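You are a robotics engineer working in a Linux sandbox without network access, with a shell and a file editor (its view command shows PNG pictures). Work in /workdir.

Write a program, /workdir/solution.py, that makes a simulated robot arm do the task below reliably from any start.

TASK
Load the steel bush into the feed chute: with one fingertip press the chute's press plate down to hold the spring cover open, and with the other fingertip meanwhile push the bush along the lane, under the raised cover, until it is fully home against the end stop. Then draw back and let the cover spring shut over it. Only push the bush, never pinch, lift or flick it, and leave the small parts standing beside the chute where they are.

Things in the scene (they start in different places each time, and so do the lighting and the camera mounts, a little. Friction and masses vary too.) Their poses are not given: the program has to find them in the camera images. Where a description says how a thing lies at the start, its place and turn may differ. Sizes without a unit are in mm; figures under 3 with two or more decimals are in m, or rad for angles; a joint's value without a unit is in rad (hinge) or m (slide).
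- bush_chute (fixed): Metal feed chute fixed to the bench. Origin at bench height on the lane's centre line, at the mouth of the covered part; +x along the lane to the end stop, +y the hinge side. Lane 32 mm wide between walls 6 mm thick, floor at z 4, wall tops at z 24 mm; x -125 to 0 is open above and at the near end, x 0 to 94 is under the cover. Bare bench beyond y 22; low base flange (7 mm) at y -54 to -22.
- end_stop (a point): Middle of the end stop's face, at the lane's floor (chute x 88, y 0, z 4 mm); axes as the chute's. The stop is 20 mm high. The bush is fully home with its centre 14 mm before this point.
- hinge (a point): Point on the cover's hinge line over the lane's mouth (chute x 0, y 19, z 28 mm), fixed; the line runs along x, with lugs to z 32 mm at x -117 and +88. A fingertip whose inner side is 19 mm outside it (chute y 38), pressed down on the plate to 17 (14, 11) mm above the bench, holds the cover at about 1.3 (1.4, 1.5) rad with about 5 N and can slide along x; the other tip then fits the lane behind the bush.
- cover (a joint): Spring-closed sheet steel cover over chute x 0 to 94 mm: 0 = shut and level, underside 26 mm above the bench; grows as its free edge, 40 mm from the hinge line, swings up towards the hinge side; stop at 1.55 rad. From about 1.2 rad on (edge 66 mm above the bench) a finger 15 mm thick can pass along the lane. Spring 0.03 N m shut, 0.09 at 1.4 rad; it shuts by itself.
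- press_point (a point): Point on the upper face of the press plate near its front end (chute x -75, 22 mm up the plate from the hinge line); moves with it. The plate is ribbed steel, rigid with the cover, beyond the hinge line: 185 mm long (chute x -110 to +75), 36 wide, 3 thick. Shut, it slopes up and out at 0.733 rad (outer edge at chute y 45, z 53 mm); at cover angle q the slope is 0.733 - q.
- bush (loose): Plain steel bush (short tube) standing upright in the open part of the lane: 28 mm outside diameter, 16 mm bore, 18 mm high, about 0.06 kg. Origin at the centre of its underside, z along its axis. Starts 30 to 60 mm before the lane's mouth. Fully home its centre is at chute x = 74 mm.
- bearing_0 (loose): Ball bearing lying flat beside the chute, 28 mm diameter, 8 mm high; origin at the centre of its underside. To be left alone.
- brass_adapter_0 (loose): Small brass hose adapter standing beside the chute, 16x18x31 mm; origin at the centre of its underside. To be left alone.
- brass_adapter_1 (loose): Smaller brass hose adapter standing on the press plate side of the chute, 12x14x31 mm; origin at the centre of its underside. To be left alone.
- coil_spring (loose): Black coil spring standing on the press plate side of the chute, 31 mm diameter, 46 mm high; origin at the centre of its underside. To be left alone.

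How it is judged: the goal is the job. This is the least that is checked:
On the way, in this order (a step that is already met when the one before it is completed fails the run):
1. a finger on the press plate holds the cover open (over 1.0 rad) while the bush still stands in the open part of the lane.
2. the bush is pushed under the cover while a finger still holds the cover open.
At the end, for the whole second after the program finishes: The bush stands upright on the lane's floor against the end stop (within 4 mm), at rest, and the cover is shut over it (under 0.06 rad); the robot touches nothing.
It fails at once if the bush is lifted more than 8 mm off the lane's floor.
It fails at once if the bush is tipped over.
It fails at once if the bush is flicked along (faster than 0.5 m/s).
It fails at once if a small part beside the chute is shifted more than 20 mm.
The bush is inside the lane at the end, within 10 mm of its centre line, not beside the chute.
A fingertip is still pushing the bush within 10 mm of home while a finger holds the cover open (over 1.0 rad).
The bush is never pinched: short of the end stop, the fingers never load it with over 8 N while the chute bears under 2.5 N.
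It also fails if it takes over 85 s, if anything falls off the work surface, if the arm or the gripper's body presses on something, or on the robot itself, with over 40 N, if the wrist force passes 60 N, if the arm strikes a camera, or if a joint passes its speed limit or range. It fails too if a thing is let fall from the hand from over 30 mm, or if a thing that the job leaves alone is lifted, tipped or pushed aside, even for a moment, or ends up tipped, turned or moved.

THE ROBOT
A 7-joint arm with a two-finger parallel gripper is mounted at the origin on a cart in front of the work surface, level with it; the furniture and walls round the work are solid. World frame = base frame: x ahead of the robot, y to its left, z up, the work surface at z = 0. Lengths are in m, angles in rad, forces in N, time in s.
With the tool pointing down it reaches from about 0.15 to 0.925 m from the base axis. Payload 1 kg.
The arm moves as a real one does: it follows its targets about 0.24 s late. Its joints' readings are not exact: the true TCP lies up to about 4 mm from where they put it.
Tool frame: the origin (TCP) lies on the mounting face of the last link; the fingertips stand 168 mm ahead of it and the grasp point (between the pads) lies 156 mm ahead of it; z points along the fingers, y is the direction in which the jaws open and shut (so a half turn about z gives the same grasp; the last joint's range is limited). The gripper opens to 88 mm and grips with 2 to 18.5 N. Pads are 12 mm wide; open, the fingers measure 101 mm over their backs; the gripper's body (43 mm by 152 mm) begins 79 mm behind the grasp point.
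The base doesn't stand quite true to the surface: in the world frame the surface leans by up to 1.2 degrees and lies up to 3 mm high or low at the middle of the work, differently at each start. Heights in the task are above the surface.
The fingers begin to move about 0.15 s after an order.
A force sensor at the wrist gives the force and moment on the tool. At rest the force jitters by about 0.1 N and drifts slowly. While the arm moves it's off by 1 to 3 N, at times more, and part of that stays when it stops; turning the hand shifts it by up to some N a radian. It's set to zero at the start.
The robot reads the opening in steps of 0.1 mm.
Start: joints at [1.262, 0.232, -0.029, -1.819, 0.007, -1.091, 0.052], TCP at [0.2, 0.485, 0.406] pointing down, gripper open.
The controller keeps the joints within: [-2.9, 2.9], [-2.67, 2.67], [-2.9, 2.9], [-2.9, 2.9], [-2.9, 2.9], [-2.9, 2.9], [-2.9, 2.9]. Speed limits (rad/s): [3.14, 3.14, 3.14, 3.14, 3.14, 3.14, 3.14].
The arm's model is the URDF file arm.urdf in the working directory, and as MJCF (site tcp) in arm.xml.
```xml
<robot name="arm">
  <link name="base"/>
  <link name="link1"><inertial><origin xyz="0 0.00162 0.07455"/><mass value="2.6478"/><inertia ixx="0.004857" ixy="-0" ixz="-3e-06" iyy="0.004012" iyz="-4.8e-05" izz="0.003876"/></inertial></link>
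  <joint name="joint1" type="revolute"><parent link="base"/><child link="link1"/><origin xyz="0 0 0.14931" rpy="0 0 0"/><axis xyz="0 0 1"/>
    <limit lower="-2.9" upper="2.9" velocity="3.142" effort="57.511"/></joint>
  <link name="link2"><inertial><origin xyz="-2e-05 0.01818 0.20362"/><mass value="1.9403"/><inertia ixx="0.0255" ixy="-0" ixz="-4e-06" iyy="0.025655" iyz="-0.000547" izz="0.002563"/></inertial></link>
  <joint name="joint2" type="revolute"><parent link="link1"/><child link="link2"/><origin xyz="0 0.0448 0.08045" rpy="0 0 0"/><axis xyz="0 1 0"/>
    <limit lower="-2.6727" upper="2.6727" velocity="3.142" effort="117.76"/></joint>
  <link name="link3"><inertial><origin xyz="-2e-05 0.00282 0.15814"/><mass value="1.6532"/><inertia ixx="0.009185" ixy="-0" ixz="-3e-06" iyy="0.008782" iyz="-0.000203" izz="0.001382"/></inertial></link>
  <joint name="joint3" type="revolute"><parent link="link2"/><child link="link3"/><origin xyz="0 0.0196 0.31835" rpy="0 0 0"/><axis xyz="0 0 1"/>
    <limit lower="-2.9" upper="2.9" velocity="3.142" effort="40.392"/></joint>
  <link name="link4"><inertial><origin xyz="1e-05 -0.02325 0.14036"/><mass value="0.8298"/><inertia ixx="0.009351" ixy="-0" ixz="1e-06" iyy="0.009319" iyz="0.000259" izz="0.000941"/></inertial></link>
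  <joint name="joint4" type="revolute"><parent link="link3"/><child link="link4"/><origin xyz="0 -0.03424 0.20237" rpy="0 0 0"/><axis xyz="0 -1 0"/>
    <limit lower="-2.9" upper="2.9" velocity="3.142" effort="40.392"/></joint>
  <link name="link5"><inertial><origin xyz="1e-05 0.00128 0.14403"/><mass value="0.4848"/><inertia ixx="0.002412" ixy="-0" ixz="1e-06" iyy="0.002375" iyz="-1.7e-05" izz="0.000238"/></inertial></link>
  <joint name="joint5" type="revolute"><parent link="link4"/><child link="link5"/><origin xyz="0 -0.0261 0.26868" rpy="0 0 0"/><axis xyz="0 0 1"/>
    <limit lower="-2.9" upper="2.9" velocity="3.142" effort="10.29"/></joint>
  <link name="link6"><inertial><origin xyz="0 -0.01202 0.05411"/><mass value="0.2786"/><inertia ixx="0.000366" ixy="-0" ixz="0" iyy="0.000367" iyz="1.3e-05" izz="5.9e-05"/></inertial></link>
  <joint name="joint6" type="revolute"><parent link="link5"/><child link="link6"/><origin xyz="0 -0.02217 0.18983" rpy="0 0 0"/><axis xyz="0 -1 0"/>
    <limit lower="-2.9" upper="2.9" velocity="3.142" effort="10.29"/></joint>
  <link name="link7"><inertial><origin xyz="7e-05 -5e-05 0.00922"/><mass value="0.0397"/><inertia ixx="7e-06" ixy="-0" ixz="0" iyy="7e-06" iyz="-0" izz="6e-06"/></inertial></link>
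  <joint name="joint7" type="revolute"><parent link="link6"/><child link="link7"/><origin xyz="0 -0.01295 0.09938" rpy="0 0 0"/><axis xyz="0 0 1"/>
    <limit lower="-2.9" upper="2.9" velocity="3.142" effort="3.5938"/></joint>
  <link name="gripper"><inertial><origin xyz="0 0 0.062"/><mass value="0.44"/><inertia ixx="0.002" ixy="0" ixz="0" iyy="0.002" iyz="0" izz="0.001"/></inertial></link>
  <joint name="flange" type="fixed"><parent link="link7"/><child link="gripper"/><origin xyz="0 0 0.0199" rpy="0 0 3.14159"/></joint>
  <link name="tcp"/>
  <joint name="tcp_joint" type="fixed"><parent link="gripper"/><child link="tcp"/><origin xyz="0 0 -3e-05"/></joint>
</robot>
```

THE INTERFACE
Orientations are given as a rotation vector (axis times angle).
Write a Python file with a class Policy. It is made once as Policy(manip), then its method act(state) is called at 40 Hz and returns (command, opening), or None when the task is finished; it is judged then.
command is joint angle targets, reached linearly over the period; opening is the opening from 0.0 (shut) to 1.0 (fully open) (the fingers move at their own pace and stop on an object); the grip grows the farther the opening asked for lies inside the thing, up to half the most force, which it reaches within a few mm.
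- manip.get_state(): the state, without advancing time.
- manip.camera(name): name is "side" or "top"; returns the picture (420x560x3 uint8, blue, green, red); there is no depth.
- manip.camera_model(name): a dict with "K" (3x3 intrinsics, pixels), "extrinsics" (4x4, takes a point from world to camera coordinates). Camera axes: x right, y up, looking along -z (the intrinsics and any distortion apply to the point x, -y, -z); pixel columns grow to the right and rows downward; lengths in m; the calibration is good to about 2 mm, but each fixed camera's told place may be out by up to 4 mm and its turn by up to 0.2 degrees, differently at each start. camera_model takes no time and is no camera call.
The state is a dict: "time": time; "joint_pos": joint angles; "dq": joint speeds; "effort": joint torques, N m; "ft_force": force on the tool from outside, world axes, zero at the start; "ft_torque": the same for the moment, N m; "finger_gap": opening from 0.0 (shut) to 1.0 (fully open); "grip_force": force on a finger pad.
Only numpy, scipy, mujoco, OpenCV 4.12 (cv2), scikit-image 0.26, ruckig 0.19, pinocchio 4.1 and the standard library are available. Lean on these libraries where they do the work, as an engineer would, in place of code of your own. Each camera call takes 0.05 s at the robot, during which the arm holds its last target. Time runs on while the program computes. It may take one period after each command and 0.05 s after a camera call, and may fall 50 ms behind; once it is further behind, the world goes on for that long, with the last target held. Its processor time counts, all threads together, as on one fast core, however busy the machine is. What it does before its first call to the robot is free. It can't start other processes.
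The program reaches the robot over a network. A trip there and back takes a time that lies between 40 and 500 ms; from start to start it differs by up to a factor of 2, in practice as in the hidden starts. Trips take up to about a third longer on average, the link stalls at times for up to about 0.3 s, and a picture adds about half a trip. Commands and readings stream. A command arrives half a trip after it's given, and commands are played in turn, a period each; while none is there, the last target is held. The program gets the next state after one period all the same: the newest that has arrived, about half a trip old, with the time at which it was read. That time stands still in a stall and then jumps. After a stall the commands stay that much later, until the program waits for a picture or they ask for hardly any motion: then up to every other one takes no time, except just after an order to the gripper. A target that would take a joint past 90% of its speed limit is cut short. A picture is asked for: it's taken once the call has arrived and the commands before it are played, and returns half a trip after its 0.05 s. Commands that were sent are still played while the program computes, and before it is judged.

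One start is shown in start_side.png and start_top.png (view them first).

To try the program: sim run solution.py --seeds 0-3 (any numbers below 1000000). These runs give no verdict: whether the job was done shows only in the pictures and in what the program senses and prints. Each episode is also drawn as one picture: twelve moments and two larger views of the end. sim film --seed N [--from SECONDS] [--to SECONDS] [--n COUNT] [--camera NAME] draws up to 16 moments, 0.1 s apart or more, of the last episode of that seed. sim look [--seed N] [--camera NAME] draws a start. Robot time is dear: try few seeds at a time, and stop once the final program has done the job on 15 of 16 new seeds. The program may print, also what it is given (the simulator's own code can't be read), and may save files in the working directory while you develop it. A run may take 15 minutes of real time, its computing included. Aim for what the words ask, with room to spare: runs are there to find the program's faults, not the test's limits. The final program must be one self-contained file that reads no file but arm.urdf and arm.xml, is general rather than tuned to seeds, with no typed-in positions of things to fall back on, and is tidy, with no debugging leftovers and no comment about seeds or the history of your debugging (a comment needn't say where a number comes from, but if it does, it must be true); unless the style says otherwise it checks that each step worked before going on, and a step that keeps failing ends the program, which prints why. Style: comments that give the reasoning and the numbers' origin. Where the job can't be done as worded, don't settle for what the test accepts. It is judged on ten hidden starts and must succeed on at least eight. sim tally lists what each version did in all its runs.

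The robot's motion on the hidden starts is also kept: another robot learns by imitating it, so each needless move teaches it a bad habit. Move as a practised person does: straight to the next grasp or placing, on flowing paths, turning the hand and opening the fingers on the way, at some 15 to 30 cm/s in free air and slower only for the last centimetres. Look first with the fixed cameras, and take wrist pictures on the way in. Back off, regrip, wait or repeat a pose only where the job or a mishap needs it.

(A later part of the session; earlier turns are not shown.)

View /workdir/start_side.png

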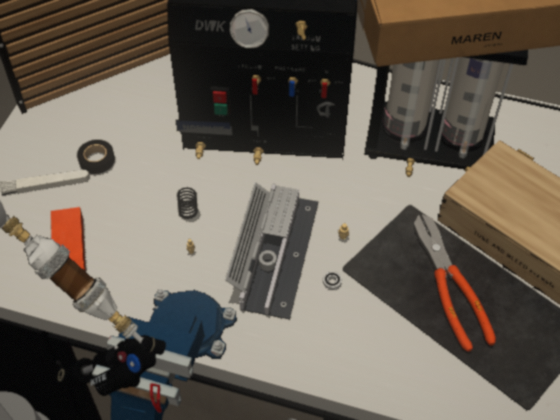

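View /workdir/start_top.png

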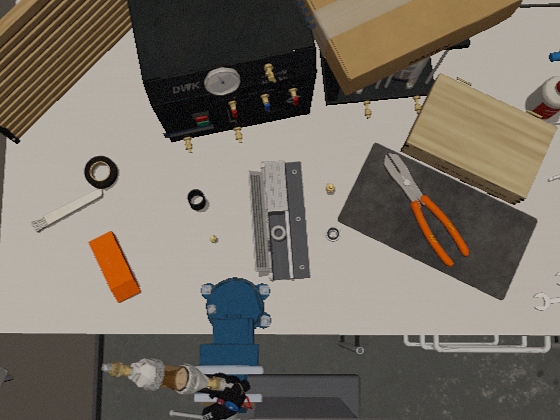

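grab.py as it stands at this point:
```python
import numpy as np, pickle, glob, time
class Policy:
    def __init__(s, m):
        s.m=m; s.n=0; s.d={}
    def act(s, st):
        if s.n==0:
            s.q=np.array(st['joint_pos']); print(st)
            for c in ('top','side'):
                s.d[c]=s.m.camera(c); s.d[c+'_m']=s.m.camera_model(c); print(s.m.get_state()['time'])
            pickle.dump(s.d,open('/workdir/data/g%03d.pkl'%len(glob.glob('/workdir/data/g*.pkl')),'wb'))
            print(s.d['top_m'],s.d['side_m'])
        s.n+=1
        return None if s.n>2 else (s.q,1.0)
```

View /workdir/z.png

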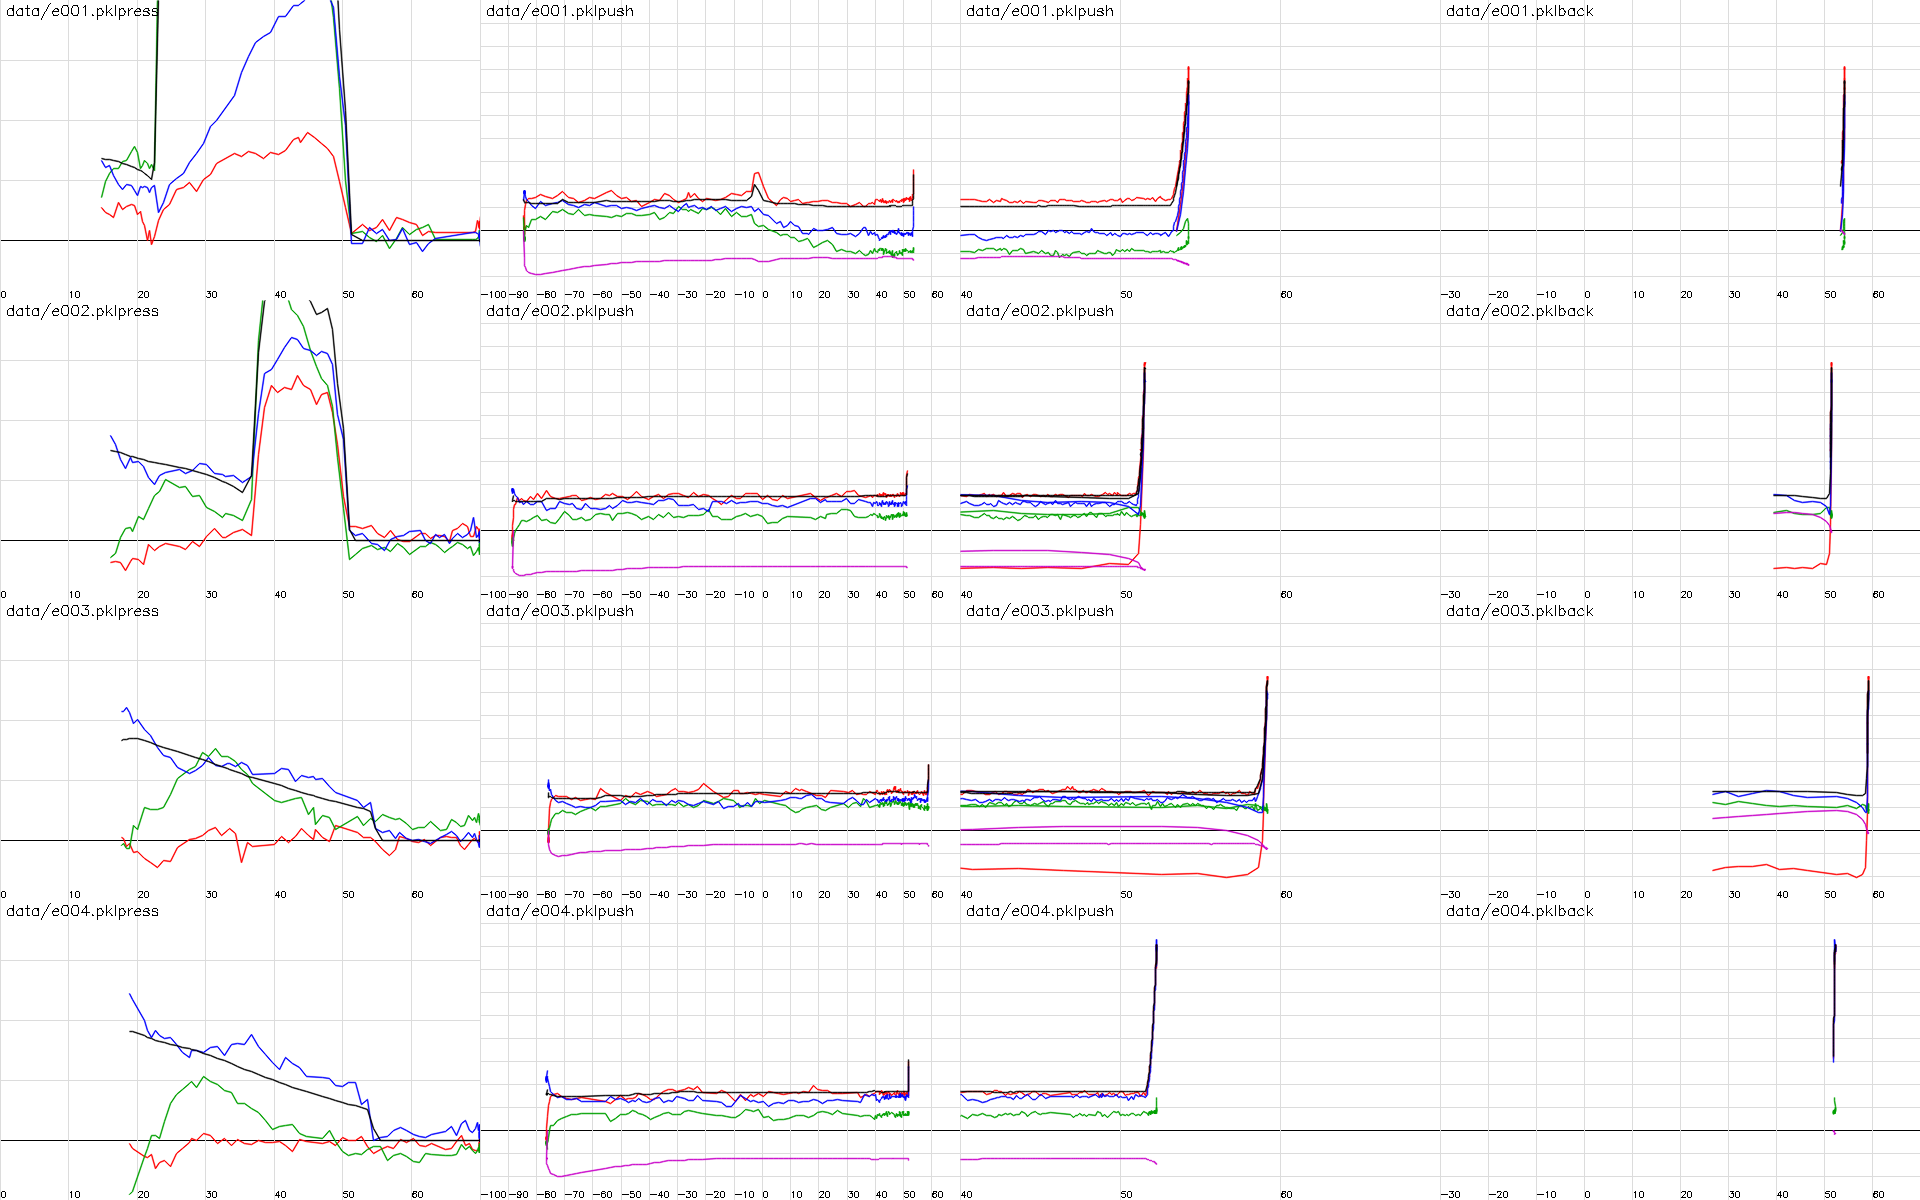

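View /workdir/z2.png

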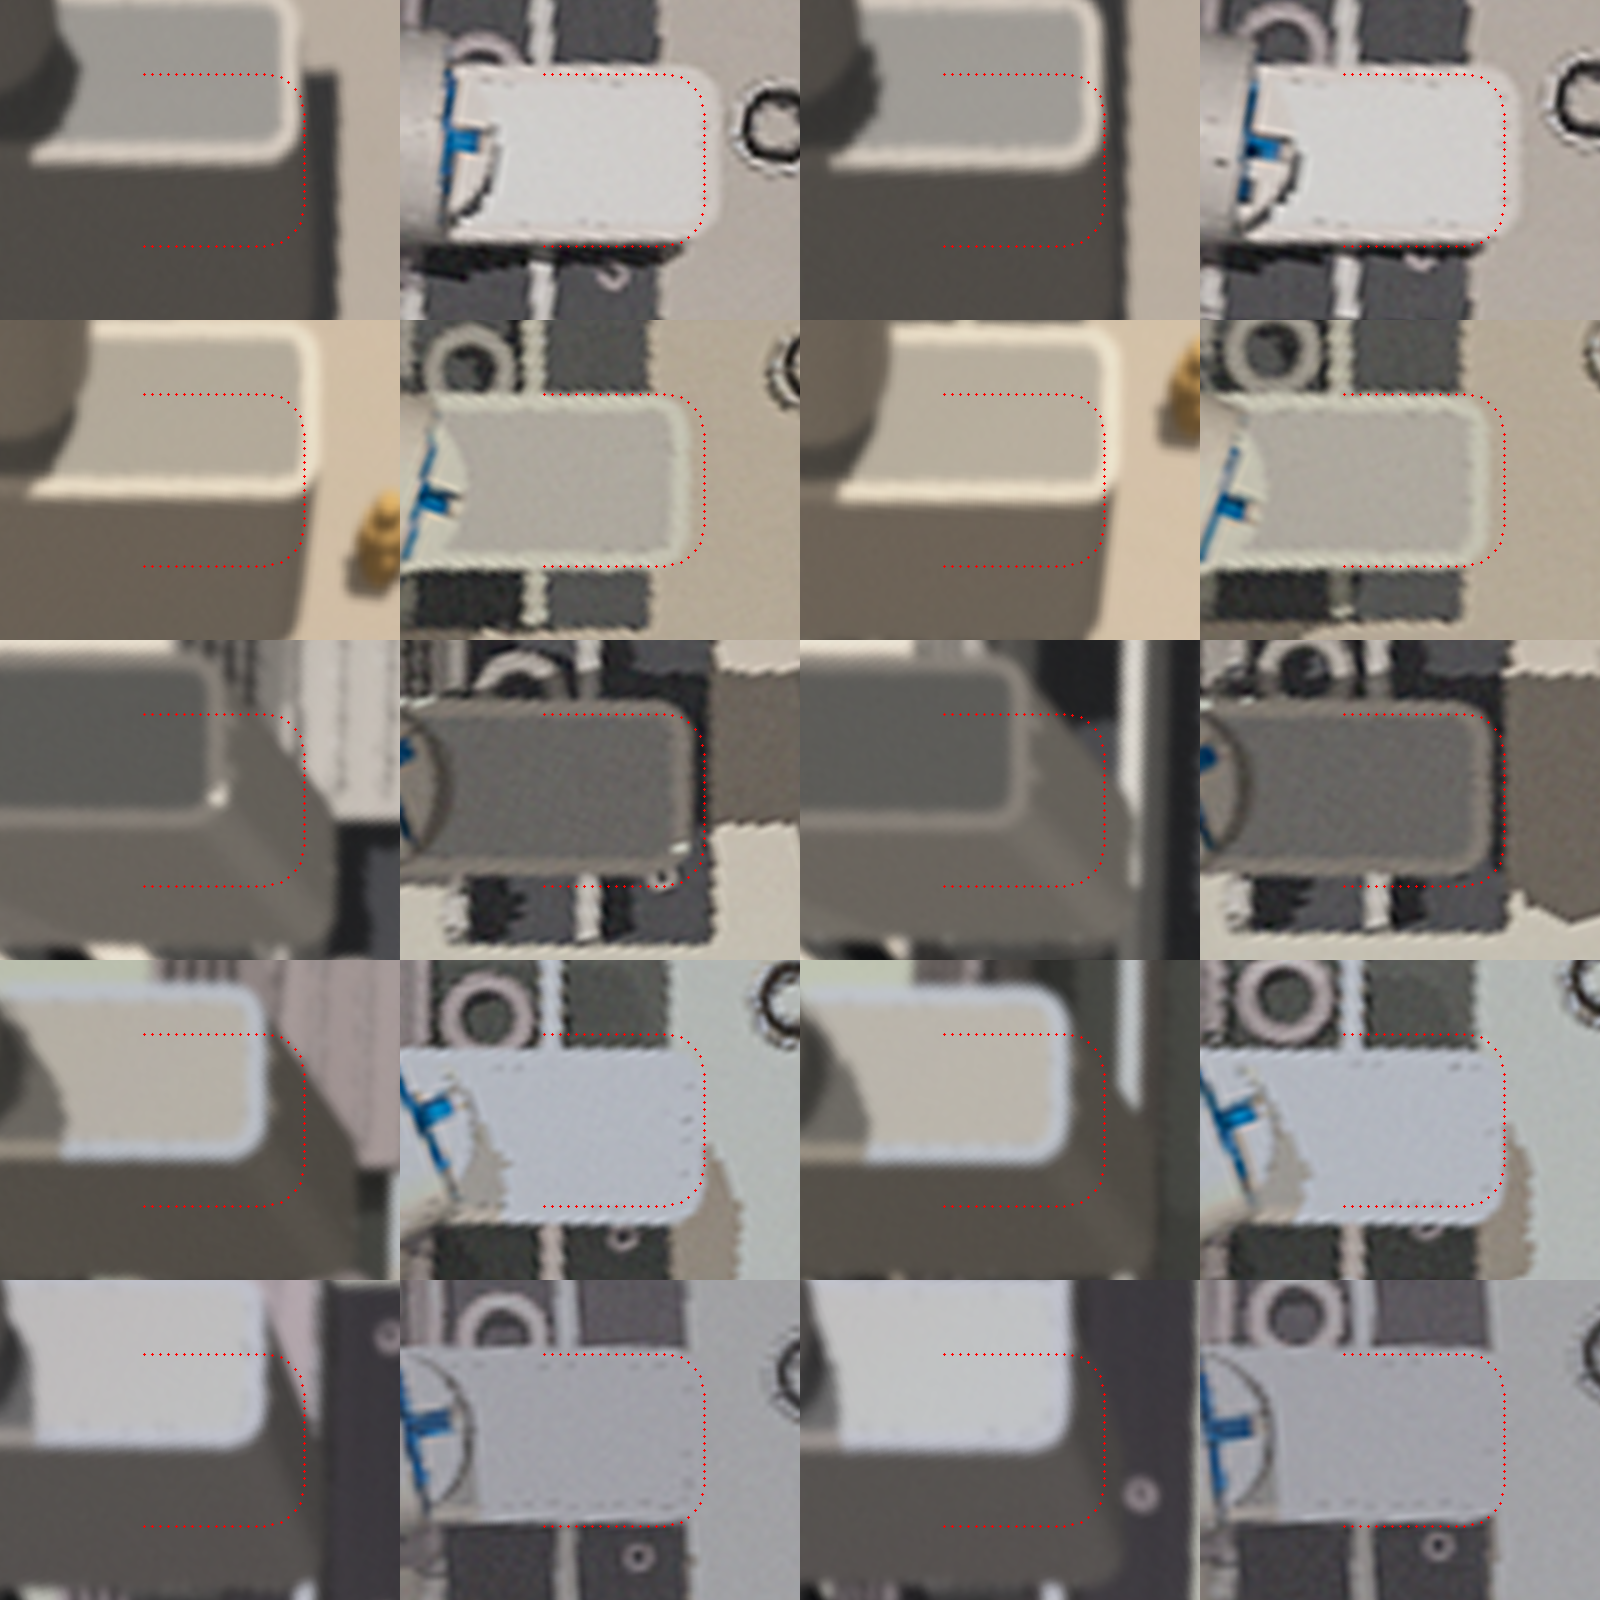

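```bash
cd /workdir; cat > solution.py <<'E'
"""Load the steel bush into the feed chute.

One fingertip holds the press plate down while the other pushes the bush home:

  1. look     both cameras give the chute's pose, the top one the bush's place;
  2. reach    swing to just above the press plate, behind the bush;
  3. aim      both cameras give the hand's place relative to the chute;
  4. press    down on the plate, which raises the cover;
  5. push     along the lane until the end stop is felt;
  6. release  draw back past the mouth, rise, and check that the cover is shut.

Step 3 is needed because the errors of the cameras (4 mm, and 0.2 degrees over
1.3 m) and of the arm (4 mm) add up to more than the job allows: the fingertip
must pass below the bush's top (22 mm) and above the cover's stop (about 10 mm).
Hand and chute seen by the same cameras share the cameras' errors, which cancel.

Units are m, rad, N and s. Chute axes: x along the lane, y to the hinge side.
"""
import cv2
import mujoco
import numpy as np
from ruckig import InputParameter, OutputParameter, Result, Ruckig, Synchronization
from scipy.ndimage import map_coordinates
from scipy.optimize import least_squares
from scipy.spatial.transform import Rotation

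MM = 1e-3
PERIOD = 1 / 40

# Dimensions from the task description.
FINGER_LENGTH = 168 * MM        # TCP to fingertips
FULL_OPENING = 88 * MM
PAD_HALF_WIDTH = 6 * MM
BUSH_RADIUS = 14 * MM
BUSH_TOP = 22 * MM              # floor at 4, bush 18 high
BUSH_HOME = 74 * MM

#PLAN


class StepFailed(Exception):
    """A step did not work; the message says why."""


# ------------------------------------------------------------------ geometry

class Frame:
    """A rigid pose in the world."""

    def __init__(self, origin, axes):
        self.origin, self.axes = np.asarray(origin, float), axes

    def to_world(self, points):
        return points @ self.axes.T + self.origin

    def to_local(self, points):
        return (points - self.origin) @ self.axes


def chute_frame(pose):
    """Frame for pose = (x, y, z, yaw, pitch, roll)."""
    return Frame(pose[:3], Rotation.from_euler("ZYX", pose[3:6]).as_matrix())


class Arm:
    """Kinematics of the point midway between the fingertips."""

    SOLVED = [0, 1, 3, 4, 5, 6]     # joint 3, the elbow's swivel, is given

    def __init__(self):
        self.model = mujoco.MjModel.from_xml_path("arm.xml")
        self.data = mujoco.MjData(self.model)
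        self.body = self.model.body("gripper").id

    def tips(self, joints):
        self.data.qpos[:] = joints
        mujoco.mj_kinematics(self.model, self.data)
        tcp = self.data.site("tcp")
        axes = tcp.xmat.reshape(3, 3).copy()
        return Frame(tcp.xpos + FINGER_LENGTH * axes[:, 2], axes)

    def solve(self, joints, goal, swivel):
        """Newton steps from `joints`, which are only one period from the goal."""
        joints = joints.copy()
        joints[2] = swivel
        jac = np.zeros((6, 7))
        for _ in range(3):
            now = self.tips(joints)
            mujoco.mj_comPos(self.model, self.data)
            mujoco.mj_jac(self.model, self.data, jac[:3], jac[3:], now.origin, self.body)
            turn = Rotation.from_matrix(goal.axes @ now.axes.T).as_rotvec()
            error = np.r_[goal.origin - now.origin, turn]
            joints[self.SOLVED] += np.linalg.solve(jac[:, self.SOLVED], error)
        return joints


# -------------------------------------------------------------------- vision

class View:
    """A picture with its projection; `shift` corrects the projection, in pixels."""

    def __init__(self, picture, model, shift=(0.0, 0.0)):
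        self.colour = picture.astype(np.float32)
        self.grey = self.colour.mean(axis=2)
        self.matrix = (np.asarray(model["K"]) @ np.diag([1.0, -1.0, -1.0])
                       @ np.asarray(model["extrinsics"])[:3])
        self.shift = np.array(shift, float)

    def pixels(self, points):
        ray = points @ self.matrix[:, :3].T + self.matrix[:, 3]
        return ray[..., :2] / ray[..., 2:] + self.shift

    def brightness(self, points):
        return sample(self.grey, self.pixels(points))


def sample(image, pixels):
    return map_coordinates(image, [pixels[..., 1], pixels[..., 0]], order=1, mode="nearest")


def grid(*axes):
    return np.stack(np.meshgrid(*axes, indexing="ij"), axis=-1)


def straight_edge(start, end, normal, count):
    """Edge points as rows (x, y, z, normal); given in mm."""
    return np.c_[np.linspace(start, end, count) * MM, np.tile(normal, (count, 1))]


def round_edge(centre, radius, count, angles=(0, 2 * np.pi)):
    """Points of a level arc, as above, the normals pointing inwards."""
    angle = angles[0] + (np.arange(count) + 0.5) / count * (angles[1] - angles[0])
    out = np.c_[np.cos(angle), np.sin(angle), np.zeros(count)]
    return np.c_[(centre + radius * out) * MM, -out]


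# The chute from above, in mm: (x from, x to, y from, y to, 1 = light / 0 = dark).
CHUTE_PATCHES = [
    (-137, 106, -66, -54, 1), (-137, -125, -54, 22, 1), (94, 106, -54, 22, 1),  # bench
    (-125, 94, -54, -22, 0),    # flange
    (-125, 0, -22, -16, 1),     # wall top
    (-125, 0, -16, 16, 0),      # lane
    (0, 94, -21, 19, 1),        # cover
]

# Edges with the normal towards their light side. They all bound light faces on
# dark ground, so shadows, which only darken that ground, do not displace them.
# The flange's screws are not in the description; I measured them in the pictures.
COVER_FRONT = straight_edge((0, -12, 28), (0, 10, 28), (1, 0, 0), 12)
CHUTE_EDGES = np.vstack([
    straight_edge((-120, -22, 24), (-5, -22, 24), (0, 1, 0), 40),   # wall top, outside
    straight_edge((-120, -16, 24), (-5, -16, 24), (0, -1, 0), 40),  # wall top, inside
    straight_edge((5, -21.5, 28), (90, -21.5, 28), (0, 1, 0), 20),  # cover's free edge
    COVER_FRONT,
    *(round_edge((x, -40, 8), 4.5, 20) for x in SCREWS),
])


def step_across(view, frame, edges, offset=0.0):
    """Rise in brightness across each edge point, over 3 mm (about two pixels)."""
    points, normals = edges[..., :3], edges[..., 3:]
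    return (view.brightness(frame.to_world(points + (offset + 1.5 * MM) * normals))
            - view.brightness(frame.to_world(points + (offset - 1.5 * MM) * normals)))


def search_chute(top):
    """Rough pose: match the light-and-dark pattern to a plan view of the bench."""
    cell, half = 3 * MM, 50
    plan = grid(np.arange(0.25, 0.90, cell), np.arange(-0.35, 0.40, cell), [15 * MM])[:, :, 0]
    image = cv2.GaussianBlur(top.brightness(plan), (0, 0), 0.8)
    span = np.arange(-half, half + 1) * cell / MM
    cells = grid(span, span)
    best, pose = -1.0, None
    for yaw in np.arange(-0.9, 0.91, 0.06):
        x = cells @ [np.cos(yaw), np.sin(yaw)]
        y = cells @ [-np.sin(yaw), np.cos(yaw)]
        pattern, mask = np.zeros((2, *x.shape), np.float32)
        for x0, x1, y0, y1, light in CHUTE_PATCHES:
            inside = (x >= x0) & (x < x1) & (y >= y0) & (y < y1)
            pattern[inside], mask[inside] = light, 1
        match = cv2.matchTemplate(image, pattern, cv2.TM_CCOEFF_NORMED, mask=mask)
        match[~(np.abs(match) <= 1)] = 0    # undefined where the image is flat
        _, score, _, (col, row) = cv2.minMaxLoc(match)
        if score > best:
            best, pose = score, np.r_[plan[row + half, col + half, :2], 0, yaw, 0, 0]
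    if best < 0.7:      # the chute scores about 0.9
        raise StepFailed(f"no chute in the top picture (best match {best:.2f})")
    return pose


def measure_edges(view, frame, reach):
    """Where the chute's edges are in the picture: pixels, and unit normals there."""
    offsets = np.arange(-reach, reach + 1e-6, 0.25 * MM)
    rise = step_across(view, frame, CHUTE_EDGES[:, None], offsets[:, None])
    weight = np.clip(rise - 0.5 * rise.max(axis=1, keepdims=True), 0, None) + 1e-9
    normals = CHUTE_EDGES[:, 3:]
    found = CHUTE_EDGES[:, :3] + (weight @ offsets / weight.sum(axis=1))[:, None] * normals
    pixels = view.pixels(frame.to_world(found))
    along = view.pixels(frame.to_world(found + MM * np.cross(normals, [0, 0, 1]))) - pixels
    across = along[:, ::-1] * [1, -1]
    return pixels, across / np.linalg.norm(across, axis=1, keepdims=True)


def fit_chute(views, pose, reach):
    """Fit the pose to the edges in the views. The last view's shift is fitted too,
    so that it agrees with the first. Returns the pose and the misfit in pixels."""
    seen = [measure_edges(view, chute_frame(pose), reach) for view in views]

    def misfit(unknown):
        views[-1].shift = unknown[6:]
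        points = chute_frame(unknown).to_world(CHUTE_EDGES[:, :3])
        edges = [((view.pixels(points) - pixels) * across).sum(axis=1)
                 for view, (pixels, across) in zip(views, seen)]
        # Weak pulls towards a level bench at z = 0 and no shift, each scaled by its
        # spread. The narrow chute hardly shows its roll, so that is held at zero.
        pulls = unknown[[2, 4, 5, 6, 7]] / [3 * MM, 0.006, 0.0005, 3, 3]
        return np.concatenate([*edges, 0.5 * pulls])

    fit = least_squares(misfit, np.r_[pose, views[-1].shift], loss="soft_l1", f_scale=0.5,
                        x_scale=[MM, MM, MM, 0.01, 0.01, 0.01, 1, 1], ftol=1e-4)
    views[-1].shift = fit.x[6:]
    return fit.x[:6], np.median(np.abs(fit.fun))


def find_chute(top, side):
    """The chute's frame. Also sets side.shift, which makes the two cameras agree."""
    pose = search_chute(top)
    for reach in (5 * MM, 3 * MM):
        pose, _ = fit_chute([top], pose, reach)
    pose[:3] = pose[:3]
    top.shift = np.zeros(2)

    # The cameras may disagree by more than the edges are apart, so slide the whole
    # model over the side picture (10 pixels are 16 mm) before fitting edge by edge.
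    frame = chute_frame(pose)
    shifts = grid(*[np.arange(-10, 10.1, 0.5)] * 2).reshape(-1, 1, 2)
    light, dark = (side.pixels(frame.to_world(CHUTE_EDGES[:, :3] + d * CHUTE_EDGES[:, 3:]))
                   for d in (1.5 * MM, -1.5 * MM))
    score = (sample(side.grey, light + shifts) - sample(side.grey, dark + shifts)).sum(axis=1)
    side.shift = shifts[score.argmax(), 0]

    for reach in (3 * MM, 2.5 * MM, 2.5 * MM):
        pose, misfit = fit_chute([top, side], pose, reach)
    if misfit > 0.6:    # a good fit leaves about 0.2 pixels
        raise StepFailed(f"the chute's edges fit the pictures badly ({misfit:.2f} pixels)")
    return chute_frame(pose)


def find_bush(top, chute, x_from, x_to):
    """Chute x of the bush's light top ring in that part of the lane, or None."""
    centres = grid(np.arange(x_from, x_to, 0.5 * MM), np.arange(-3, 3.1) * MM, [BUSH_TOP])
    centres = centres.reshape(-1, 1, 3)
    spokes = -round_edge((0, 0, 0), 1, 24)[:, 3:]
    ring, bore = (top.brightness(chute.to_world(centres + radius * spokes)) + 1
                  for radius in (11 * MM, 5 * MM))
    # A ratio does not depend on the lighting; its lower quartile over the spokes is
    # high only for a ring that is light nearly all the way round.
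    score = np.quantile(np.log(ring / bore), 0.25, axis=1)
    if score.max() < 0.25:
        return None
    return centres[score > 0.8 * score.max(), 0, 0].mean()


def hand_outline(inset):
    """Outline of the hand's top face, in the fingertips' frame, at the end that the
    wrist leaves in view. 43 x 152 mm is given; the corners are from the pictures."""
    x, y, radius, z = 21.5 - inset, 76 - inset, 10 - inset, HAND_TOP
    return np.vstack([
        straight_edge((x, 38, z), (x, y - radius, z), (-1, 0, 0), 12),
        straight_edge((-x, 38, z), (-x, y - radius, z), (1, 0, 0), 12),
        straight_edge((radius - x, y, z), (x - radius, y, z), (0, -1, 0), 12),
        round_edge((x - radius, y - radius, z), radius, 7, (0, np.pi / 2)),
        round_edge((radius - x, y - radius, z), radius, 7, (np.pi / 2, np.pi)),
    ])


def outline_map(view, tips, span):
    """How well the hand's outline lies on edges, for each pixel shift in span x span."""
    shifts = grid(span, span)[:, :, None]
    score = 0.0
    # The face has a rim 4 mm wide. With its inner edge in the model, that edge is
    # not mistaken for the outer one; it counts less, as some lighting hides it.
    for inset, weight in ((0, 1.0), (4, 0.5)):
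        edges = hand_outline(inset)
        inner, outer = (view.pixels(tips.to_world(edges[:, :3] + d * edges[:, 3:])) + shifts
                        for d in (1.2 * MM, -1.2 * MM))
        # The face may be lighter or darker than what is behind it, and the root keeps
        # a few strong edges from outvoting a faint but complete outline.
        change = [sample(plane, inner) - sample(plane, outer)
                  for plane in np.moveaxis(view.colour, 2, 0)]
        score = score + weight * np.sqrt(np.linalg.norm(change, axis=0)).mean(axis=-1)
    return score


def find_hand_offset(sightings):
    """Where the cameras see the hand, less where its joints put it (world axes).
    `sightings` holds (view, fingertips' frame) for each camera."""
    step = 0.5
    span = np.arange(-12, 12.1, step)
    maps = [outline_map(view, tips, span) for view, tips in sightings]

    def best(offsets):
        score = 0.0
        for (view, tips), table in zip(sightings, maps):
            face = tips.to_world(np.array([0, 60, HAND_TOP]) * MM)
            index = (view.pixels(face + offsets) - view.pixels(face) - span[0]) / step
            score = score + sample(table, index[:, ::-1])
        return offsets[score.argmax()], score.max()

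    cube = grid(*[np.arange(-14, 15) * MM] * 3).reshape(-1, 3)
    rough, _ = best(cube)
    offset, score = best(rough + cube / 10)
    return offset, score, maps
E
sed -i 's/^#PLAN/SCREWS=(-105,-15,75);HAND_TOP=-168\n#PLAN/' solution.py
cat > off.py <<'E'
from solution import *
import solution,pickle,glob,time
np.set_printoptions(suppress=True,linewidth=200)
for f in sorted(glob.glob('data/g*.pkl')):
    d=pickle.load(open(f,'rb'));T=View(d['top'],d['top_m']);S=View(d['side'],d['side_m']);t=time.process_time()
    c=find_chute(T,S);t=time.process_time()-t
    r=[]
    for v in(T,S):
        px,ac=measure_edges(v,c,.0025);offs=np.arange(-.0025,.00251,.00025)
        rise=step_across(v,c,CHUTE_EDGES[:,None],offs[:,None]);w=np.clip(rise-.5*rise.max(1,keepdims=True),0,None)+1e-9;o=w@offs/w.sum(1)*1e3
        g=np.split(np.arange(len(o)),[40,80,100,112,132,152])
        r+=[np.median(o[k]) for k in g[:4]]+[x for k in g[4:] for x in 2*(o[k]@CHUTE_EDGES[k,3:5])/len(k)]
    print((c.origin*1e3).round(1),np.degrees(Rotation.from_matrix(c.axes).as_euler('ZYX')).round(2),S.shift.round(1),round(t,2),find_bush(T,c,-.11,-.014));print('   ',np.round(r,1))
E
python off.py
```

```text
[561.7 122.    3.6] [ 6.77 -0.53  0.  ] [-2.4  4.6] 0.74 -0.03957499999999994
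    [-0.  -0.  -0.3  0.  -0.4  0.3  0.1  0.   0.3  0.3 -0.4 -0.3 -0.2 -0.2  0.1  0.4  0.2  0.4  0.1  0.3]
[550.6 122.    0.3] [20.59  0.3   0.  ] [5.4 0. ] 0.66 -0.05086206896551718
    [ 0.1 -0.1 -0.4 -0.3 -0.2  0.1  0.3 -0.   0.2 -0.1 -0.2 -0.1 -0.1 -0.2  0.5  0.   0.2  0.4 -0.2  0.5]
[548.4  68.    0.8] [-18.18  -0.41   0.  ] [-3.3 -0.4] 0.71 -0.05371666666666662
    [-0.1 -0.2 -0.2  0.5  0.2  0.4  0.7  0.6  1.   0.7 -0.2 -0.1  0.1 -0.2  0.1  0.4  0.2  0.2  0.1  0.1]
[561.5  88.7  -6.4] [ 9.44 -1.16 -0.  ] [ 0.  -4.5] 0.66 -0.04324999999999994
    [ 0.  -0.   0.2 -1.3  1.5  0.5 -0.   0.   0.   0.5 -0.1 -0.1 -0.3 -0.3  0.3  0.1  0.3  0.1  0.2  0. ]
[549.   32.2   0.8] [-19.45   0.17  -0.  ] [ 1.3 -1.1] 0.71 -0.04185416666666661
    [ 0.1  0.   0.1 -0.1 -0.2 -0.  -0.1 -0.2  0.5 -0.1 -0.1 -0.1 -0.4 -0.4  0.6  0.1  0.3  0.3  0.   0.4]
[547.6  59.    0.3] [-9.98 -0.11  0.01] [-0.2  0.2] 0.7 -0.05841999999999996
    [-0.1  0.1 -0.1  0.  -0.2  0.2  0.1  0.4  0.1  0.4 -0.1 -0.2 -1.3 -0.1  0.   0.3  0.1  0.4  0.3  0.8]
[543.3  83.5   7.4] [-2.84  0.58  0.  ] [-1.4 -0.2] 0.68 -0.04258695652173907
    [-0.   0.3  0.2 -0.3 -0.3 -0.1  0.5  0.2  0.2  0.4 -0.1 -0.3 -0.9 -0.3  0.1  0.3  0.2  0.2  0.3  0. ]
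[541.6  78.2   0.3] [-12.55  -0.2    0.  ] [-0.4 -0.5] 0.74 -0.047104166666666614
    [ 0.   0.2  0.2  2.4  1.1  0.4  0.5 -0.   1.4  0.3 -0.2 -0.3 -1.  -0.1 -0.2  0.3  0.2  0.5  0.5  0.4]
```

```bash
cd /workdir; python - <<'E'
s=open('solution.py').read()
a=s.index('def fit_chute');b=s.index('def find_bush')
s=s[:a]+'''def edge_score(view, pose, shifts):
    """Total rise in brightness across the chute's edges, for each pixel shift."""
    frame = chute_frame(pose)
    light, dark = (view.pixels(frame.to_world(CHUTE_EDGES[:, :3] + d * CHUTE_EDGES[:, 3:]))
                   + shifts[:, None] for d in (1.5 * MM, -1.5 * MM))
    return (sample(view.grey, light) - sample(view.grey, dark)).sum(axis=1)


def find_chute(top, side):
    """The chute's frame. Also sets the views' shifts, so that both agree with it."""
    # The edges lie closer together than the rough pose is good, so first slide the
    # model as a whole: in turn and place over the top picture, then in place over
    # the side picture (10 pixels are 16 mm, more than the cameras can disagree).
    pose = search_chute(top)
    shifts = grid(*[np.arange(-3, 3.1, 0.5)] * 2).reshape(-1, 2)
    turned = [pose + [0, 0, 0, turn, 0, 0] for turn in np.arange(-0.06, 0.061, 0.01)]
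    scores = np.array([edge_score(top, each, shifts) for each in turned])
    turn, shift = np.unravel_index(scores.argmax(), scores.shape)
    pose, top.shift = turned[turn], shifts[shift]
    shifts = grid(*[np.arange(-10, 10.1, 0.5)] * 2).reshape(-1, 2)
    side.shift = shifts[edge_score(side, pose, shifts).argmax()]

    def misfit(unknown, seen):
        top.shift, side.shift = unknown[6:8], unknown[8:]
        points = chute_frame(unknown).to_world(CHUTE_EDGES[:, :3])
        edges = [((view.pixels(points) - pixels) * across).sum(axis=1)
                 for view, (pixels, across) in zip((top, side), seen)]
        # Weak pulls on z, pitch, roll and the shifts, each by its expected spread.
        # The narrow chute hardly shows its roll, so that is held at zero.
        pulls = unknown[[2, 4, 5, 6, 7, 8, 9]] / [2.5 * MM, 0.01, 0.0005, 2, 2, 2, 2]
        return np.concatenate([*edges, 0.3 * pulls])

    for _ in range(2):
        seen = [measure_edges(view, chute_frame(pose)) for view in (top, side)]
        fit = least_squares(misfit, np.r_[pose, top.shift, side.shift], args=(seen,),
                            loss="soft_l1", f_scale=0.5, x_scale=[MM] * 3 + [0.01] * 3 + [1] * 4)
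        pose, left = fit.x[:6], np.median(np.abs(misfit(fit.x, seen)))
    if left > 0.6:      # a good fit leaves about 0.2 pixels
        raise StepFailed(f"the chute's edges fit the pictures badly ({left:.2f} pixels)")
    return chute_frame(pose)


'''+s[b:]
s=s.replace("def measure_edges(view, frame, reach):","def measure_edges(view, frame):").replace("np.arange(-reach, reach + 1e-6, 0.25 * MM)","np.linspace(-2.5, 2.5, 21) * MM")
s=s.replace("""    straight_edge((5, -21.5, 28), (90, -21.5, 28), (0, 1, 0), 20),  # cover's free edge\n""","").replace("(x, -40, 8), 4.5, 20) for x in SCREWS","(x, -39.7, 8), 4.5, 20) for x in (-105, -15, 75)").replace("SCREWS=(-105,-15,75);","")
open('solution.py','w').write(s)
s=open('off.py').read()
s=s.replace("px,ac=measure_edges(v,c,.0025);","").replace("[40,80,100,112,132,152]","[40,80,92,112,132]").replace("g[:4]","g[:3]").replace("g[4:]","g[3:]").replace("S.shift.round(1)","T.shift.round(1),S.shift.round(1)")
s+='''
arm=Arm();rows=[]
for f in sorted(glob.glob('data/e*.pkl')):
    D=pickle.load(open(f,'rb'));P=D['pics'];T,S=[View(p[1],p[2]) for p in P[:2]];c=find_chute(T,S);print(f,np.degrees(Rotation.from_matrix(c.axes).as_euler('ZYX')).round(2));L=[]
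    for k in (2,4,6):
        if P[k+1][0]!='top':continue
        sg=[(View(p[1],p[2],v.shift),arm.tips(p[3]['joint_pos'])) for p,v in zip(P[k:k+2],(S,T))];t=time.process_time()
        o,sc,maps=find_hand_offset(sg);print('  ',(o@c.axes*1e3).round(1),round(sc,1),[m.max().round(1) for m in maps],round(time.process_time()-t,2),(c.to_local(sg[1][1].origin+o)*1e3).round(1))
        if k==2:
          for (v,tp),m in zip(sg,maps):
            G=grid(np.arange(.04,-.04,-.00027),np.arange(.0,.1,.00027),[solution.HAND_TOP*1e-3])[:,:,0]
            u=v.pixels(tp.to_world(G)+o).astype('f4');I=cv2.remap(v.colour,u[...,0],u[...,1],cv2.INTER_CUBIC)
            for x,y in np.r_[hand_outline(0),hand_outline(4)][:,:2]: cv2.circle(I,(int(y/.00027),int((.04-x)/.00027)),1,(0,0,255),-1)
            L+=[I,cv2.cvtColor(cv2.resize(cv2.normalize(m.T,None,0,255,cv2.NORM_MINMAX).astype('f4'),(297,297)),cv2.COLOR_GRAY2BGR)]
          o2=o
    rows.append(np.hstack(L))
    X=np.array([c.to_local(arm.tips(l[0]['joint_pos']).origin+o2) for l in D['log']])*1e3;g=np.array([l[0]['grip_force'] for l in D['log']]);i=np.argmax(g>.1)
    print('   onset',X[i-1].round(1),X[i].round(1),'end',X[X[:,0].argmax()].round(1))
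cv2.imwrite('z.png',np.vstack(rows).clip(0,255).astype('u1'))
'''
open('off.py','w').write(s)
E
python off.py
```

View /workdir/z.png

```text
[556.7 121.9   4.8] [ 6.8  -0.29 -0.  ] [ 0.  -2.5] [-1.6  2.6] 0.78 -0.03949999999999994
    [ 0.  -0.1  0.  -0.2  0.1  0.  -0.2  0.2  0.  -0.4 -0.4 -0.3  0.3  0.2  0.2  0.2 -0.   0.2]
[552.4 118.8   2.1] [20.55  0.37 -0.01] [-1.7  1.1] [3.2 1.2] 0.73 -0.05086206896551718
    [ 0.1 -0.1 -0.4 -0.1 -0.2  0.3 -0.3  0.2 -0.4 -0.1 -0.1 -0.3  0.5 -0.2  0.2  0.1 -0.1  0.1]
[546.1  70.1   4.3] [-18.08  -0.2    0.  ] [ 1.1 -1.3] [-1.6  0. ] 0.77 -0.05413793103448272
    [-0.2 -0.1 -0.1 -0.1  0.1  0.1  0.2  0.2  0.2 -0.1 -0.1 -0.2  0.2  0.2  0.2  0.1  0.   0.1]
[563.1  92.1   4.2] [ 9.52 -1.08 -0.01] [ 1.2 -1.3] [1.5 0.9] 0.78 -0.04909999999999995
    [ 0.   0.1 -0.  -0.  -0.1 -0.1 -0.1  0.3  0.1 -0.  -0.1 -0.4  0.4 -0.   0.3 -0.1  0.3 -0.1]
[554.3  32.3   3.1] [-19.45  -0.14  -0.01] [0.2 2.9] [0.5 2.4] 0.77 -0.04182608695652169
    [ 0.2 -0.  -0.1 -0.1 -0.2 -0.1 -0.4  0.4 -0.3 -0.1 -0.2 -0.4  0.5 -0.2  0.2 -0.  -0.1 -0.1]
[546.4  58.    1.6] [-9.88 -0.19  0.  ] [-0.6 -0.5] [-0.8 -0.2] 0.82 -0.058299999999999956
    [-0.1  0.   0.1 -0.1  0.1  0.   0.1 -0.  -0.  -0.1 -0.2 -0.2  0.2  0.1  0.1 -0.   0.   0.1]
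[541.1  88.6   8.3] [-2.74  0.6  -0.  ] [ 2.8 -1. ] [ 2.1 -0.2] 0.75 -0.04245652173913038
    [ 0.1  0.1 -0.3 -0.2 -0.1  0.4  0.1  0.   0.1 -0.1 -0.2 -0.3  0.2  0.   0.2 -0.1  0.2 -0.2]
[540.5  78.4   5.7] [-12.5   -0.45   0.  ] [ 0.5 -2.4] [-0.1  0.9] 0.76 -0.051090909090909034
    [ 0.1  0.2 -0.2 -0.1  0.   0.1  0.2  0.3 -0.  -0.2 -0.2 -0.2  0.2  0.1  0.1  0.1  0.   0. ]
data/e000.pkl [ 9.52 -1.08 -0.01]
   [-2.   1.3  6.5] 23.3 [np.float32(12.1), np.float32(11.5)] 0.36 [-83.5  19.1  73.9]
   [-1.4  0.8  6.2] 26.1 [np.float32(14.7), np.float32(11.4)] 0.35 [-83.6  18.4  20.6]
   onset [-83.9  19.1  53.2] [-84.   19.1  48.9] end [58.1 18.6 19.5]
data/e001.pkl [20.55  0.37 -0.01]
   [0.5 2.4 4.1] 22.6 [np.float32(11.2), np.float32(11.5)] 0.37 [-85.1  25.7  71.5]
   [0.6 2.5 4.4] 24.0 [np.float32(12.2), np.float32(11.9)] 0.34 [-84.4  25.8  13.6]
   [0.4 2.4 4.1] 23.3 [np.float32(12.2), np.float32(11.3)] 0.36 [-75.8  25.7  91.5]
   onset [-85.   25.7  52.7] [-85.   25.9  51.8] end [54.1 25.5 13.6]
data/e002.pkl [-18.08  -0.2    0.  ]
   [0.2 3.7 4.7] 21.4 [np.float32(10.0), np.float32(11.5)] 0.31 [-84.6  22.   70.7]
   [0.2 3.4 6.4] 20.5 [np.float32(8.8), np.float32(11.7)] 0.34 [-84.7  21.6  14.7]
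   [0.1 3.2 5. ] 22.4 [np.float32(10.3), np.float32(12.3)] 0.34 [-71.1  21.5  90.9]
   onset [-84.6  22.   52.6] [-84.6  22.   51.6] end [55.3 21.2 12.3]
data/e003.pkl [-19.45  -0.14  -0.01]
   [0.1 1.7 1.8] 21.2 [np.float32(11.8), np.float32(9.5)] 0.31 [-80.5  19.4  68.9]
   [0.1 1.7 2. ] 22.6 [np.float32(12.8), np.float32(10.0)] 0.35 [-80.5  19.4  15.4]
   [0.1 1.7 1.8] 21.0 [np.float32(11.6), np.float32(9.7)] 0.36 [-79.6  19.6  88.9]
   onset [-80.6  19.4  54.7] [-80.6  19.4  53.7] end [54.5 18.9 14.5]
data/e004.pkl [-2.74  0.6  -0.  ]
   [-0.9  5.3  5.3] 17.9 [np.float32(9.9), np.float32(8.2)] 0.33 [-74.6  19.8  66.2]
   [-0.9  4.   6.4] 19.6 [np.float32(12.0), np.float32(8.0)] 0.38 [-73.8  18.5  13.4]
   [-0.9  4.6  5.4] 16.7 [np.float32(9.3), np.float32(7.5)] 0.36 [-73.3  19.3  86.3]
   onset [-74.5  19.8  51.7] [-74.5  19.8  50.7] end [54.7 19.7 13.2]
```

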